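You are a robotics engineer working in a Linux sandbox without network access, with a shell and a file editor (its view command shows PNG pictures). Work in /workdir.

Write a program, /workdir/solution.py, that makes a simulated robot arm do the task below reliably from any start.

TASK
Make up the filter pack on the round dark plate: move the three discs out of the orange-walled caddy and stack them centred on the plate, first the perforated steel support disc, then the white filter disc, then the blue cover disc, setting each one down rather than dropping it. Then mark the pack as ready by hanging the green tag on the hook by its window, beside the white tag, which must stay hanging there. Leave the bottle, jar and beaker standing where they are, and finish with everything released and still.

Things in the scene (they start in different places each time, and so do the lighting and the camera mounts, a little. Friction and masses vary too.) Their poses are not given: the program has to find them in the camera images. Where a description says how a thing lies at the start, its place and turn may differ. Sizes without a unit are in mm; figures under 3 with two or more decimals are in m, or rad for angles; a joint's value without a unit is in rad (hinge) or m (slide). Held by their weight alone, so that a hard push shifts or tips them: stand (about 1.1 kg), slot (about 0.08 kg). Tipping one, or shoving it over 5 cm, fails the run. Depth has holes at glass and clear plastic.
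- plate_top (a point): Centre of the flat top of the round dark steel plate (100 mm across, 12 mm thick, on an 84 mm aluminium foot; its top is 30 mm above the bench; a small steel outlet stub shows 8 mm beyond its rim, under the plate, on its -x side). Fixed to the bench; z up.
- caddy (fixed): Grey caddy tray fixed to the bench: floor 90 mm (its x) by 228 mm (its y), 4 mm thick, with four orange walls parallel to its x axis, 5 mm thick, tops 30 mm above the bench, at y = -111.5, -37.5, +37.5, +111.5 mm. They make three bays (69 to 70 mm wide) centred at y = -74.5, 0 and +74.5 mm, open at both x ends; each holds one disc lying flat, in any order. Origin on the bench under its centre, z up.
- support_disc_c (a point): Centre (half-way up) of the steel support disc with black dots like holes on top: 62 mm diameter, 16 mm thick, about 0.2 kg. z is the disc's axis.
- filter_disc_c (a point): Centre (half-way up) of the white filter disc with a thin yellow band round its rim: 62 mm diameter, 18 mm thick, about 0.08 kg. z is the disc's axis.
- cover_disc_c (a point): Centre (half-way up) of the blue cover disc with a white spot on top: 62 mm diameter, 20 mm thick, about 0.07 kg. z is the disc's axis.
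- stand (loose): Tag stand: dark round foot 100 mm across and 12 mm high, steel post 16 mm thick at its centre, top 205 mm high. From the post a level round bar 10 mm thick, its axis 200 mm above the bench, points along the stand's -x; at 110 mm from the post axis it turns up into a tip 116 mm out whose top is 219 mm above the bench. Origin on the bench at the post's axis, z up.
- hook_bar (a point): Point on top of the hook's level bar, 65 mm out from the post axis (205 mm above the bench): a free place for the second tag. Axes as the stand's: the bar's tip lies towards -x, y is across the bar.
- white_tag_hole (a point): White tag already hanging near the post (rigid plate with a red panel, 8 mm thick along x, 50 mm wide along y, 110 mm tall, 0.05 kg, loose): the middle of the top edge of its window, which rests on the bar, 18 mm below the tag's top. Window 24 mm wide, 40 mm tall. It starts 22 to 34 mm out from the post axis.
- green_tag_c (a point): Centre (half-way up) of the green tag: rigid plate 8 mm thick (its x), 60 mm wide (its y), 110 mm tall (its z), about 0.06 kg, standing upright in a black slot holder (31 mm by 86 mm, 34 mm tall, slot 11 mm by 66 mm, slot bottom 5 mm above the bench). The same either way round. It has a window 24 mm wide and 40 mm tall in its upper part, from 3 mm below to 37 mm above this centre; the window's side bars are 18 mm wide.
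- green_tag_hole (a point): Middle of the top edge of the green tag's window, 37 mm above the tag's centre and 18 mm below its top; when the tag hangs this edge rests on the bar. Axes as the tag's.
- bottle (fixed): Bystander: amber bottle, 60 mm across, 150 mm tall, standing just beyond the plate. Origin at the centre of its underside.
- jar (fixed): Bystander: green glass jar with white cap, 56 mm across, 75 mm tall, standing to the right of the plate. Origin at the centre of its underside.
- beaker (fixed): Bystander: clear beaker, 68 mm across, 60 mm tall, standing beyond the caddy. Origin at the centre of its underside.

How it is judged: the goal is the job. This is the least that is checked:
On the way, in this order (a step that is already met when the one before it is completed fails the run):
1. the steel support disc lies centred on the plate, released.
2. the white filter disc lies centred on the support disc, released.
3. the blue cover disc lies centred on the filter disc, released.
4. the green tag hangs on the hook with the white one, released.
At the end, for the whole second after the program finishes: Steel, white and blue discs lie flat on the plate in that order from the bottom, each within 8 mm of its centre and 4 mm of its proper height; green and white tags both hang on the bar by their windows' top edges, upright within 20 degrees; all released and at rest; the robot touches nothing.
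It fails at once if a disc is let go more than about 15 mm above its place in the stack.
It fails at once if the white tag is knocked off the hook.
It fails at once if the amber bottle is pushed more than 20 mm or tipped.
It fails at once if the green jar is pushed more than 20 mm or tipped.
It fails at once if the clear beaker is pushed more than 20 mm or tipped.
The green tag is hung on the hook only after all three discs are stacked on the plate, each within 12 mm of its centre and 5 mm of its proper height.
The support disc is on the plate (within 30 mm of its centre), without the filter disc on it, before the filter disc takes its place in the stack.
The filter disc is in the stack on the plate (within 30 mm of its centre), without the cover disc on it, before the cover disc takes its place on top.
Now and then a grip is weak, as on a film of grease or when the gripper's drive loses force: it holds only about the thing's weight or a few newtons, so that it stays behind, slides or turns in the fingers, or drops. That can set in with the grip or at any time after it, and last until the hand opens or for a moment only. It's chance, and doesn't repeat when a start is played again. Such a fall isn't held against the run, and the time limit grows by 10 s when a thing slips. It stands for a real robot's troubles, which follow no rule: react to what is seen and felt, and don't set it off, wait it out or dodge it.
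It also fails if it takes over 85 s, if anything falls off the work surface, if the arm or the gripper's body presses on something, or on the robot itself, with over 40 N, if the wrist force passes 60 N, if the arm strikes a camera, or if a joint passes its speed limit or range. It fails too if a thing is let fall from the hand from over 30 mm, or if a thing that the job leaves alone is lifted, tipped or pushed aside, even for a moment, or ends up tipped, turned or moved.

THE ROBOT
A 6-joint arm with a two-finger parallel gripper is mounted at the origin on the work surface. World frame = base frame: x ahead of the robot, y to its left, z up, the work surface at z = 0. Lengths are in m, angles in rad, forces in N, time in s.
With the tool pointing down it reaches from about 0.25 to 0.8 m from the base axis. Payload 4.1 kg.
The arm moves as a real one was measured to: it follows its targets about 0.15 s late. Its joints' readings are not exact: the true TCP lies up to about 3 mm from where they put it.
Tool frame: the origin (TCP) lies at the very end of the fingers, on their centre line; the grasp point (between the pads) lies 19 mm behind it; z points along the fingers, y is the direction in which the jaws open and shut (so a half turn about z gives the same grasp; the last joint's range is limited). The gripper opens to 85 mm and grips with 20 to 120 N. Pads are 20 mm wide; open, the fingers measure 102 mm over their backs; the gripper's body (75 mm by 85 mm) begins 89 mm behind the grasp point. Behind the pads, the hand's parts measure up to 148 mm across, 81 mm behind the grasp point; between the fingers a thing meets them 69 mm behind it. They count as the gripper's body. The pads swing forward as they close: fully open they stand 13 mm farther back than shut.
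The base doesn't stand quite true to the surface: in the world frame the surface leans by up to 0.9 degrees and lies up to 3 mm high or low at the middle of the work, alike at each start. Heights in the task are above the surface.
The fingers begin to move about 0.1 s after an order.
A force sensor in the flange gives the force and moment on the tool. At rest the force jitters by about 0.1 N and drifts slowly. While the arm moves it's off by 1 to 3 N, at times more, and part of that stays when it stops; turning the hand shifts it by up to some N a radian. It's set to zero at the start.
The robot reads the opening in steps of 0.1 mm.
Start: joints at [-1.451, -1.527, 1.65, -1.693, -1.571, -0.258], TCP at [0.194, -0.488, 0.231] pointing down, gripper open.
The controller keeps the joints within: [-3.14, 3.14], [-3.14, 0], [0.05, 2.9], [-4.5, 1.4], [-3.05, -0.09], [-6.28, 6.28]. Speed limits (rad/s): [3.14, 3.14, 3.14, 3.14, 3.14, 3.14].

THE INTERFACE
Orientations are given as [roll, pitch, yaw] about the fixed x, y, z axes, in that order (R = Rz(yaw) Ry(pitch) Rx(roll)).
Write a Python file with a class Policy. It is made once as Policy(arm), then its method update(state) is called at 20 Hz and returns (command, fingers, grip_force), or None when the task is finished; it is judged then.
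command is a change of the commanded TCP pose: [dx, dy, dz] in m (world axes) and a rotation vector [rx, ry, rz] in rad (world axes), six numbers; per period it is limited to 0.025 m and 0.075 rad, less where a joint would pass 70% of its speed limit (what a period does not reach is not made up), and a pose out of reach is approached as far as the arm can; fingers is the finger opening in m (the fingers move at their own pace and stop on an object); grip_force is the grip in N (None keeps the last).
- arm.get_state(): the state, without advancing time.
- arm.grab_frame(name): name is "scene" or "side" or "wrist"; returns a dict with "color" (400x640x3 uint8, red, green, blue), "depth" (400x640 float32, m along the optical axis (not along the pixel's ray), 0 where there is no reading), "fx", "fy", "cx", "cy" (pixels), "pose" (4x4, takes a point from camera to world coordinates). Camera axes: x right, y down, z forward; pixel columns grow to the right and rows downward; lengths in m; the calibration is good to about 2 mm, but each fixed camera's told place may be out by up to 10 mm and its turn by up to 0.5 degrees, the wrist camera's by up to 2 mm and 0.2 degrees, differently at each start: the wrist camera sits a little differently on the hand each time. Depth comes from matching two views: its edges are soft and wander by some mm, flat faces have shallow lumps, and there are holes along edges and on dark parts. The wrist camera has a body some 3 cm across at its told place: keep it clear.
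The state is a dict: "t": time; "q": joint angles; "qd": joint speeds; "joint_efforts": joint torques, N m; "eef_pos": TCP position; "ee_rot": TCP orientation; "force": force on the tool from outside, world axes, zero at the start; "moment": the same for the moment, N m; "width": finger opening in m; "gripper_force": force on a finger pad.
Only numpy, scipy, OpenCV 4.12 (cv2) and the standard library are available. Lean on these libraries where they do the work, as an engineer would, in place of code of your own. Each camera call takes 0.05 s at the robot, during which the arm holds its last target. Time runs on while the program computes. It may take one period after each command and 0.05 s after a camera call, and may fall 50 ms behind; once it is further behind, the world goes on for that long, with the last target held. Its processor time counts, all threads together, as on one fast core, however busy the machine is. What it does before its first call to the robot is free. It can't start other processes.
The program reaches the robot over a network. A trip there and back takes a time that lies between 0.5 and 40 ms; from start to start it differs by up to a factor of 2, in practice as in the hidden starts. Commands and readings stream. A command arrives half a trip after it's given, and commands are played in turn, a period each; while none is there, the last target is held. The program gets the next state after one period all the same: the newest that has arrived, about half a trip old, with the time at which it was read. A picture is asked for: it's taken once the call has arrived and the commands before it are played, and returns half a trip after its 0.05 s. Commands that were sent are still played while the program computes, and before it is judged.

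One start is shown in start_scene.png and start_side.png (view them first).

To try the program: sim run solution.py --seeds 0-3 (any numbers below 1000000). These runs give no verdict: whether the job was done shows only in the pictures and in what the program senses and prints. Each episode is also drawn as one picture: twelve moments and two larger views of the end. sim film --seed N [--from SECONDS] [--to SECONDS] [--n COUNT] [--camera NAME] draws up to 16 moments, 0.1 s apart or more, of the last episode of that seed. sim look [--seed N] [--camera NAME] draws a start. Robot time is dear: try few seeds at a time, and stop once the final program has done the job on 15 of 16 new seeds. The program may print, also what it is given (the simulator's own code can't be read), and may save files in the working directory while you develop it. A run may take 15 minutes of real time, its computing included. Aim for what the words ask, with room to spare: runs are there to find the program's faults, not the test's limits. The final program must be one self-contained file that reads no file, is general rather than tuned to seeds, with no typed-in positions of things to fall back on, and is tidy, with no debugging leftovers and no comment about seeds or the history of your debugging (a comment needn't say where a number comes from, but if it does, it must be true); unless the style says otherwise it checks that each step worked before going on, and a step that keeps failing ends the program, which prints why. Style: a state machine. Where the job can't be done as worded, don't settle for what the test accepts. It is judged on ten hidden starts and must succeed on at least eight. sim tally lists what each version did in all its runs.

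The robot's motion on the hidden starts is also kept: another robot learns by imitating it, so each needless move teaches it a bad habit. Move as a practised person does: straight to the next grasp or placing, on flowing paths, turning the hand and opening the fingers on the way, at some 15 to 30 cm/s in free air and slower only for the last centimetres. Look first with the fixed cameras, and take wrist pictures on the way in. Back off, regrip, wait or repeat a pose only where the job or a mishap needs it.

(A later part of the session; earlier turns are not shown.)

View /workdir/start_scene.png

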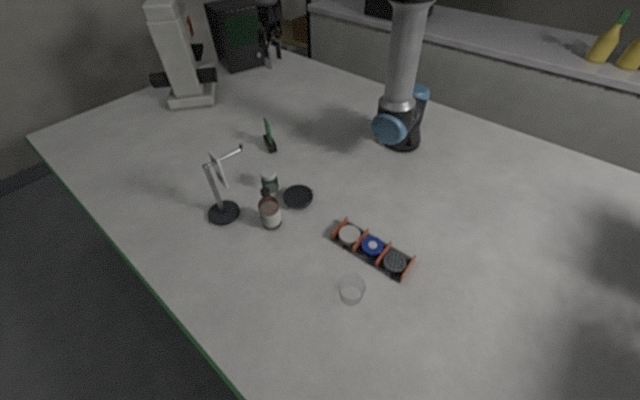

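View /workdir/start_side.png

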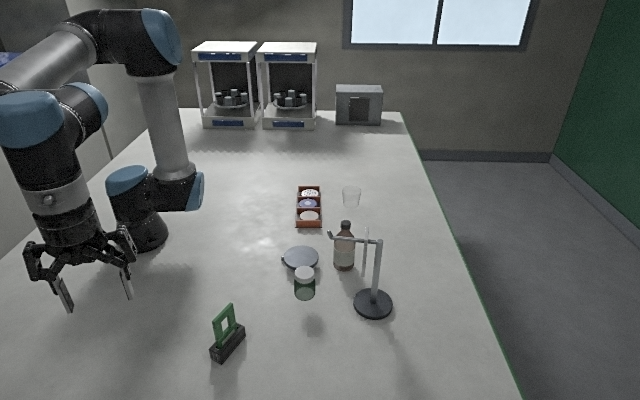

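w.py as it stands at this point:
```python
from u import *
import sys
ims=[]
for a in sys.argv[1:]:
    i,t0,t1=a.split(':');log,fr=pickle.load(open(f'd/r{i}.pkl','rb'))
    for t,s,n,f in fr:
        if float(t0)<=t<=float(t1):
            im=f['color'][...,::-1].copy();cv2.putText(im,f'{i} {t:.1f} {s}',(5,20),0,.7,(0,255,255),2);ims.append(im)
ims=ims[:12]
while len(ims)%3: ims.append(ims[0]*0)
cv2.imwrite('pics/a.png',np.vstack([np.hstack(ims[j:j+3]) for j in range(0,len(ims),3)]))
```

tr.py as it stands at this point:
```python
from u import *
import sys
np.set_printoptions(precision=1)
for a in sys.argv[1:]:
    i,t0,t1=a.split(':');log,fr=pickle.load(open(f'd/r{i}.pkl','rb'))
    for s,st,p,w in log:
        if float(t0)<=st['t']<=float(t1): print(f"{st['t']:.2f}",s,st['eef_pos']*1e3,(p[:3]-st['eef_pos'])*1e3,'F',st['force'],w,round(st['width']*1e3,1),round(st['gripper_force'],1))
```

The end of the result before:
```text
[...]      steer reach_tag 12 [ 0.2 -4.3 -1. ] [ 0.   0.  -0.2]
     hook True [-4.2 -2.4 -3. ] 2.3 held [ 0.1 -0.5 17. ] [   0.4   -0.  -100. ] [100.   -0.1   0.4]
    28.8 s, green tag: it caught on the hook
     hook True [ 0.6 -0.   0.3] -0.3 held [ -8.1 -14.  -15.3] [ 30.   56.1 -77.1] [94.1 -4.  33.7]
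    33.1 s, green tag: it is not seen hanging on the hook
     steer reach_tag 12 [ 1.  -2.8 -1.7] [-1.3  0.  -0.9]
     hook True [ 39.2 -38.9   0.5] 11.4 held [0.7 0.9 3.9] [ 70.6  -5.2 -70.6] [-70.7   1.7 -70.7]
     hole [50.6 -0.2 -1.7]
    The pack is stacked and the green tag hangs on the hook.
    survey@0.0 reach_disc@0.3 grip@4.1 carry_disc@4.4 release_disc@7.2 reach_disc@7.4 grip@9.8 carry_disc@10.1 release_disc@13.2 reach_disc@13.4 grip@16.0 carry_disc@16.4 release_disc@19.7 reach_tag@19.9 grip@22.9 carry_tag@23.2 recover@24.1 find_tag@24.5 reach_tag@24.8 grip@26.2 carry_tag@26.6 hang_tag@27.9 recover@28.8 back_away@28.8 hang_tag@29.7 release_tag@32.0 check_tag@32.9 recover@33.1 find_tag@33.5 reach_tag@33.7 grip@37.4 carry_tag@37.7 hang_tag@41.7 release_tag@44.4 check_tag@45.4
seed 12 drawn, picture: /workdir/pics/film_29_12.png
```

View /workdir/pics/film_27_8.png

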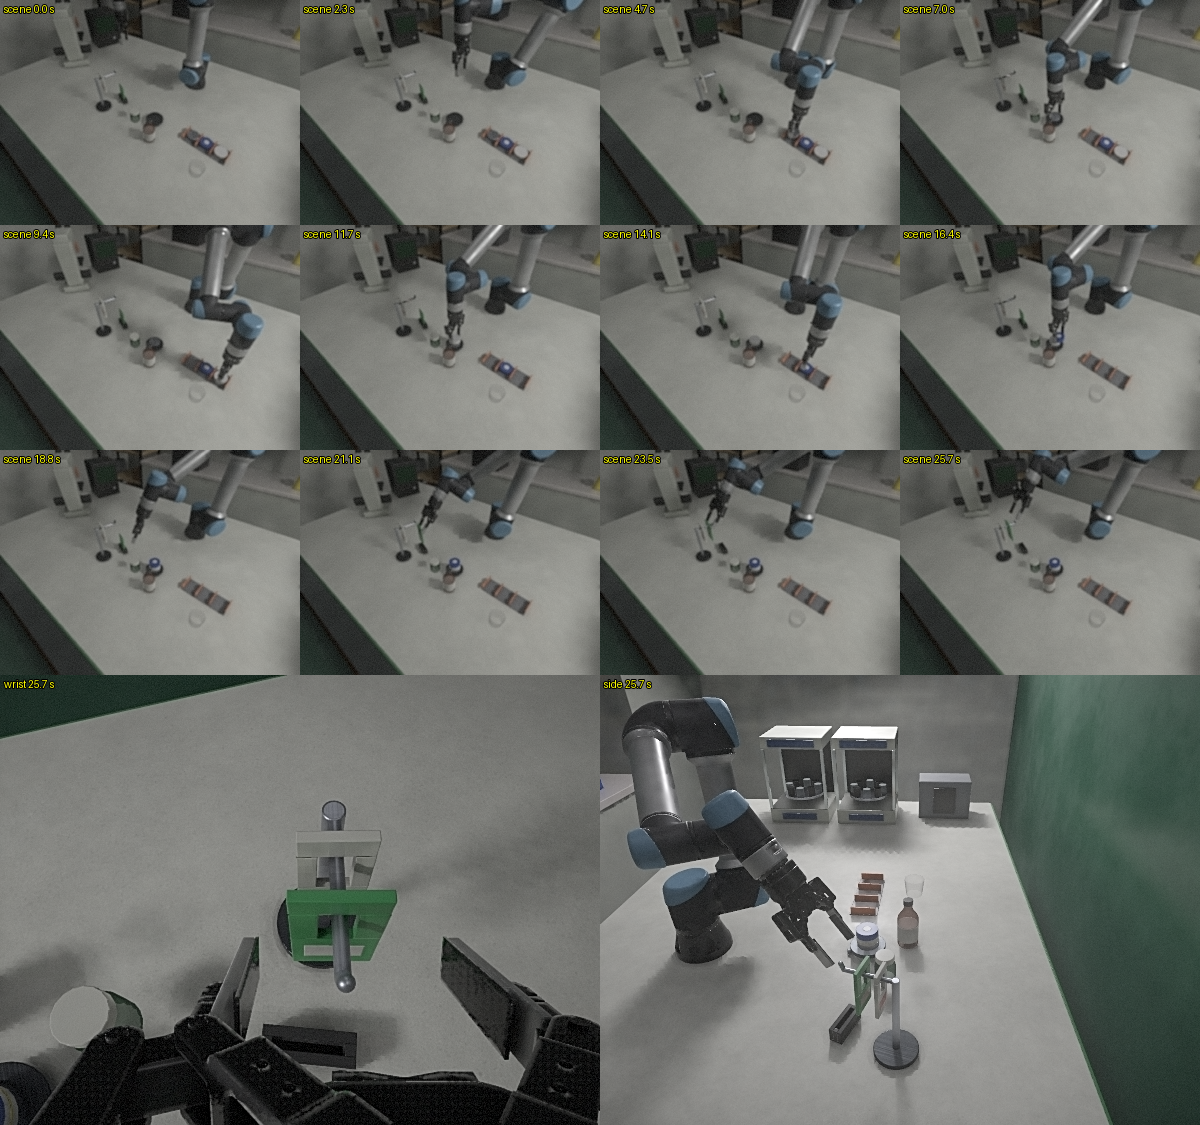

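```bash
cd /workdir; python3 w.py 4:20:23.15 4:23.9:24.05 4:24.9:27 12:27:32.95 12:41:42; python3 tr.py 12:27.7:29.8 12:6.6:7.5| cut -c1-110
```

View /workdir/pics/a.png

```text
27.70 carry_tag [ 446.7 -158.2  213.7] [43.6 34.7  3.8] F [-1.2 -0.5 -0.4] 0.046 57.9 42.7
27.75 carry_tag [ 457.2 -150.   215.6] [38.5 30.6  1.9] F [-0.3 -0.6  0.2] 0.046 57.9 42.7
27.80 carry_tag [ 467.2 -142.2  216.6] [31.5 25.1  0.9] F [-0.5 -0.7  0.5] 0.046 57.9 42.7
27.85 hang_tag [ 476.5 -134.9  217.1] [23.5 18.6  0.3] F [ 0.4 -0.1 -0.5] 0.046 57.9 42.7
27.99 hang_tag [ 493.6 -121.2  217.3] [ 6.5  3.9 -0.3] F [ 1.  -0.7 -0.3] 0.046 57.9 42.7
28.04 hang_tag [ 496.  -119.2  217.3] [ 4.3 -0.1 -0.8] F [ 0.3 -0.8 -0.4] 0.046 57.9 42.7
28.09 hang_tag [ 497.6 -118.   217.3] [ 3.9 -3.6 -1.5] F [ 0.  -0.5 -0.2] 0.046 57.9 42.7
28.14 hang_tag [ 498.7 -117.5  217.2] [ 5.6 -5.9 -1.7] F [ 0.1 -0.3  0. ] 0.046 57.9 42.7
28.19 hang_tag [ 499.5 -118.   217. ] [ 9.1 -6.8 -1.5] F [-0.3 -0.6 -0.2] 0.046 57.9 42.7
28.24 hang_tag [ 500.3 -119.2  216.6] [13.7 -7.1 -1.1] F [-0.4 -0.7 -0.1] 0.046 57.9 42.7
28.29 hang_tag [ 501.7 -120.7  216.1] [18.2 -7.1 -0.7] F [-0.3 -0.9  0.1] 0.046 57.9 42.7
28.34 hang_tag [ 504.2 -122.3  215.9] [21.8 -7.1 -0.4] F [-0.4 -0.8  0.4] 0.046 57.9 42.7
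28.39 hang_tag [ 507.8 -123.9  215.8] [24.3 -7.2 -0.3] F [-0.4 -0.7 -0.1] 0.046 57.9 42.7
28.44 hang_tag [ 512.3 -125.4  215.7] [25.9 -7.3 -0.2] F [-0.5 -0.8  0.5] 0.046 57.9 42.7
28.49 hang_tag [ 517.2 -127.   215.5] [27.1 -7.4 -0.1] F [-6.8  0.7  0.6] 0.046 57.9 42.8
28.54 hang_tag [ 522.5 -128.5  215.3] [27.9 -7.4  0.1] F [-6.8 -0.7 -0.2] 0.046 57.9 42.8
28.59 hang_tag [ 528.2 -130.1  215.2] [28.2 -7.5  0.3] F [-5.5  1.  -0.6] 0.046 57.9 42.8
28.64 hang_tag [ 534.2 -131.6  215.2] [28.3 -7.6  0.3] F [-6.2  1.5 -0.7] 0.046 57.9 42.7
28.69 hang_tag [ 540.2 -133.3  215.2] [28.4 -7.6  0.3] F [-6.3  1.8 -0.3] 0.046 57.9 42.6
28.74 hang_tag [ 546.3 -134.9  215.2] [11.1 -3.   0.1] F [-5.7  1.3  0.5] 0.046 57.9 42.6
28.79 hang_tag [ 552.4 -136.5  215.3] [-6.1  1.6 -0. ] F [-5.2  1.   1.4] 0.046 57.9 42.5
28.84 back_away [ 557.9 -138.   215.3] [-11.6   3.1  -0.1] F [-2.5 -0.4  2.3] 0.046 57.9 42.5
28.89 back_away [ 559.  -138.5  215.1] [-12.6   3.6   0.1] F [-2.  -0.6  3.2] 0.046 57.9 42.6
28.94 back_away [ 555.6 -137.5  215. ] [-9.3  2.6  0.3] F [ 0.8 -1.4 -0.4] 0.046 57.9 42.8
28.99 back_away [ 551.8 -136.4  215.1] [-5.5  1.5  0.3] F [-0.5 -1.2 -0.4] 0.046 57.9 42.8
29.04 back_away [ 549.3 -135.7  215.2] [-3.   0.8  0.2] F [-0.  -0.9  0.1] 0.046 57.9 42.7
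29.09 back_away [ 547.9 -135.3  215.3] [-1.6  0.4  0.1] F [ 0.5 -0.6 -0.4] 0.046 57.9 42.7
29.14 back_away [ 547.1 -135.1  215.4] [-0.9  0.2  0.1] F [ 0.6 -0.7 -0.2] 0.046 57.9 42.7
29.19 back_away [ 546.7 -135.   215.4] [-1.   0.3  0.1] F [ 0.3 -1.3 -0.3] 0.046 57.9 42.7
29.24 back_away [ 546.5 -134.9  215.4] [-2.1  0.6  0.1] F [ 0.5 -1.  -0.4] 0.046 57.9 42.7
29.29 back_away [ 546.3 -134.9  215.4] [-4.2  1.1  0.1] F [ 0.7 -0.8 -0.2] 0.046 57.9 42.7
29.34 back_away [ 546.1 -134.8  215.4] [-7.1  1.9  0.1] F [ 1.  -1.  -0.2] 0.046 57.9 42.7
29.39 back_away [ 545.5 -134.7  215.4] [-10.3   2.8   0.1] F [ 0.5 -0.8 -0.1] 0.046 57.9 42.7
29.44 back_away [ 544.2 -134.3  215.3] [-12.8   3.4   0.2] F [ 0.8 -1.3 -0.3] 0.046 57.9 42.7
29.49 back_away [ 542.3 -133.9  215.3] [-14.1   3.8   0.1] F [ 0.8 -1.4 -0.4] 0.046 57.9 42.7
29.54 back_away [ 539.7 -133.2  215.3] [-13.7   3.7   0.1] F [ 1.2 -0.9 -0.1] 0.046 57.9 42.7
29.59 back_away [ 536.6 -132.3  215.4] [-11.8   3.2   0.1] F [ 1.1 -0.7 -0.2] 0.046 57.9 42.7
29.64 back_away [ 533.3 -131.4  215.4] [-9.1  2.5  0.1] F [ 0.4 -1.1 -0.7] 0.046 57.9 42.7
29.69 back_away [ 530.4 -130.7  215.4] [-6.3  1.7  0. ] F [ 0.5 -0.7 -0.6] 0.046 57.9 42.7
29.74 hang_tag [ 528.  -130.   215.5] [-4.   1.  -0.1] F [ 0.4 -0.8 -0.3] 0.046 57.9 42.7
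6.62 carry_disc [420.7 -84.6  48.9] [ -0.   -0.5 -13.4] F [-0.1  1.1 -1.2] 0.046 59.2 32.8
6.67 carry_disc [420.7 -84.9  45.8] [ -0.   -0.3 -11.1] F [-0.2  0.4 -1.3] 0.046 59.2 32.8
6.72 carry_disc [420.6 -85.   42.5] [ 0.1 -0.2 -7.9] F [-0.4  0.9 -0.9] 0.046 59.2 32.8
6.77 carry_disc [420.5 -85.   39.5] [ 0.1 -0.1 -5. ] F [-0.1  0.9 -1.2] 0.046 59.2 32.8
6.82 carry_disc [420.5 -85.   37.4] [ 0.2 -0.1 -2.9] F [ 0.   0.7 -1.9] 0.046 59.2 32.8
6.87 carry_disc [420.5 -85.   36.1] [ 0.2 -0.1 -1.6] F [-0.5  0.7 -1.8] 0.046 59.2 32.8
6.92 carry_disc [420.4 -85.   35.2] [ 0.2 -0.1 -1.2] F [-0.   1.5 -1.6] 0.046 59.2 32.8
6.97 carry_disc [420.5 -85.1  34.8] [ 0.2 -0.1 -1.3] F [ 0.3  1.2 -1.3] 0.046 59.2 32.8
7.02 carry_disc [420.5 -85.1  34.6] [ 0.2 -0.1 -1.6] F [ 0.1  1.4 -1.3] 0.046 59.2 32.8
7.07 carry_disc [420.5 -85.1  34.3] [ 0.1 -0.1 -1.8] F [ 0.2  1.3 -0.4] 0.046 59.2 32.9
7.12 carry_disc [420.7 -85.2  34.2] [0. 0. 0.] F [-2.2  2.1 10.5] 0.046 59.2 33.7
7.17 release_disc [420.9 -85.3  34.1] [-0.2  0.1  0.1] F [-4.4  3.  18.4] 0.082 59.2 34.4
7.22 release_disc [421.1 -85.5  34. ] [-0.5  0.3  0.1] F [-4.8  3.5 22.8] 0.082 59.2 34.8
7.27 release_disc [421.1 -85.4  34.1] [-0.5  0.3  0. ] F [-2.2  1.8 12. ] 0.082 59.2 33.9
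7.32 release_disc [421.  -85.4  34.2] [-0.3  0.2 -0. ] F [-0.8  1.2 -1.3] 0.082 60.7 15.2
7.37 reach_disc [420.7 -85.2  34. ] [0.  0.4 0.4] F [-0.6  0.9  0.5] 0.082 67.6 0.0
7.50 reach_disc [420.7 -85.2  34.1] [0.2 1.9 1.5] F [-0.6  0.8  0.6] 0.082 82.0 0.0
```

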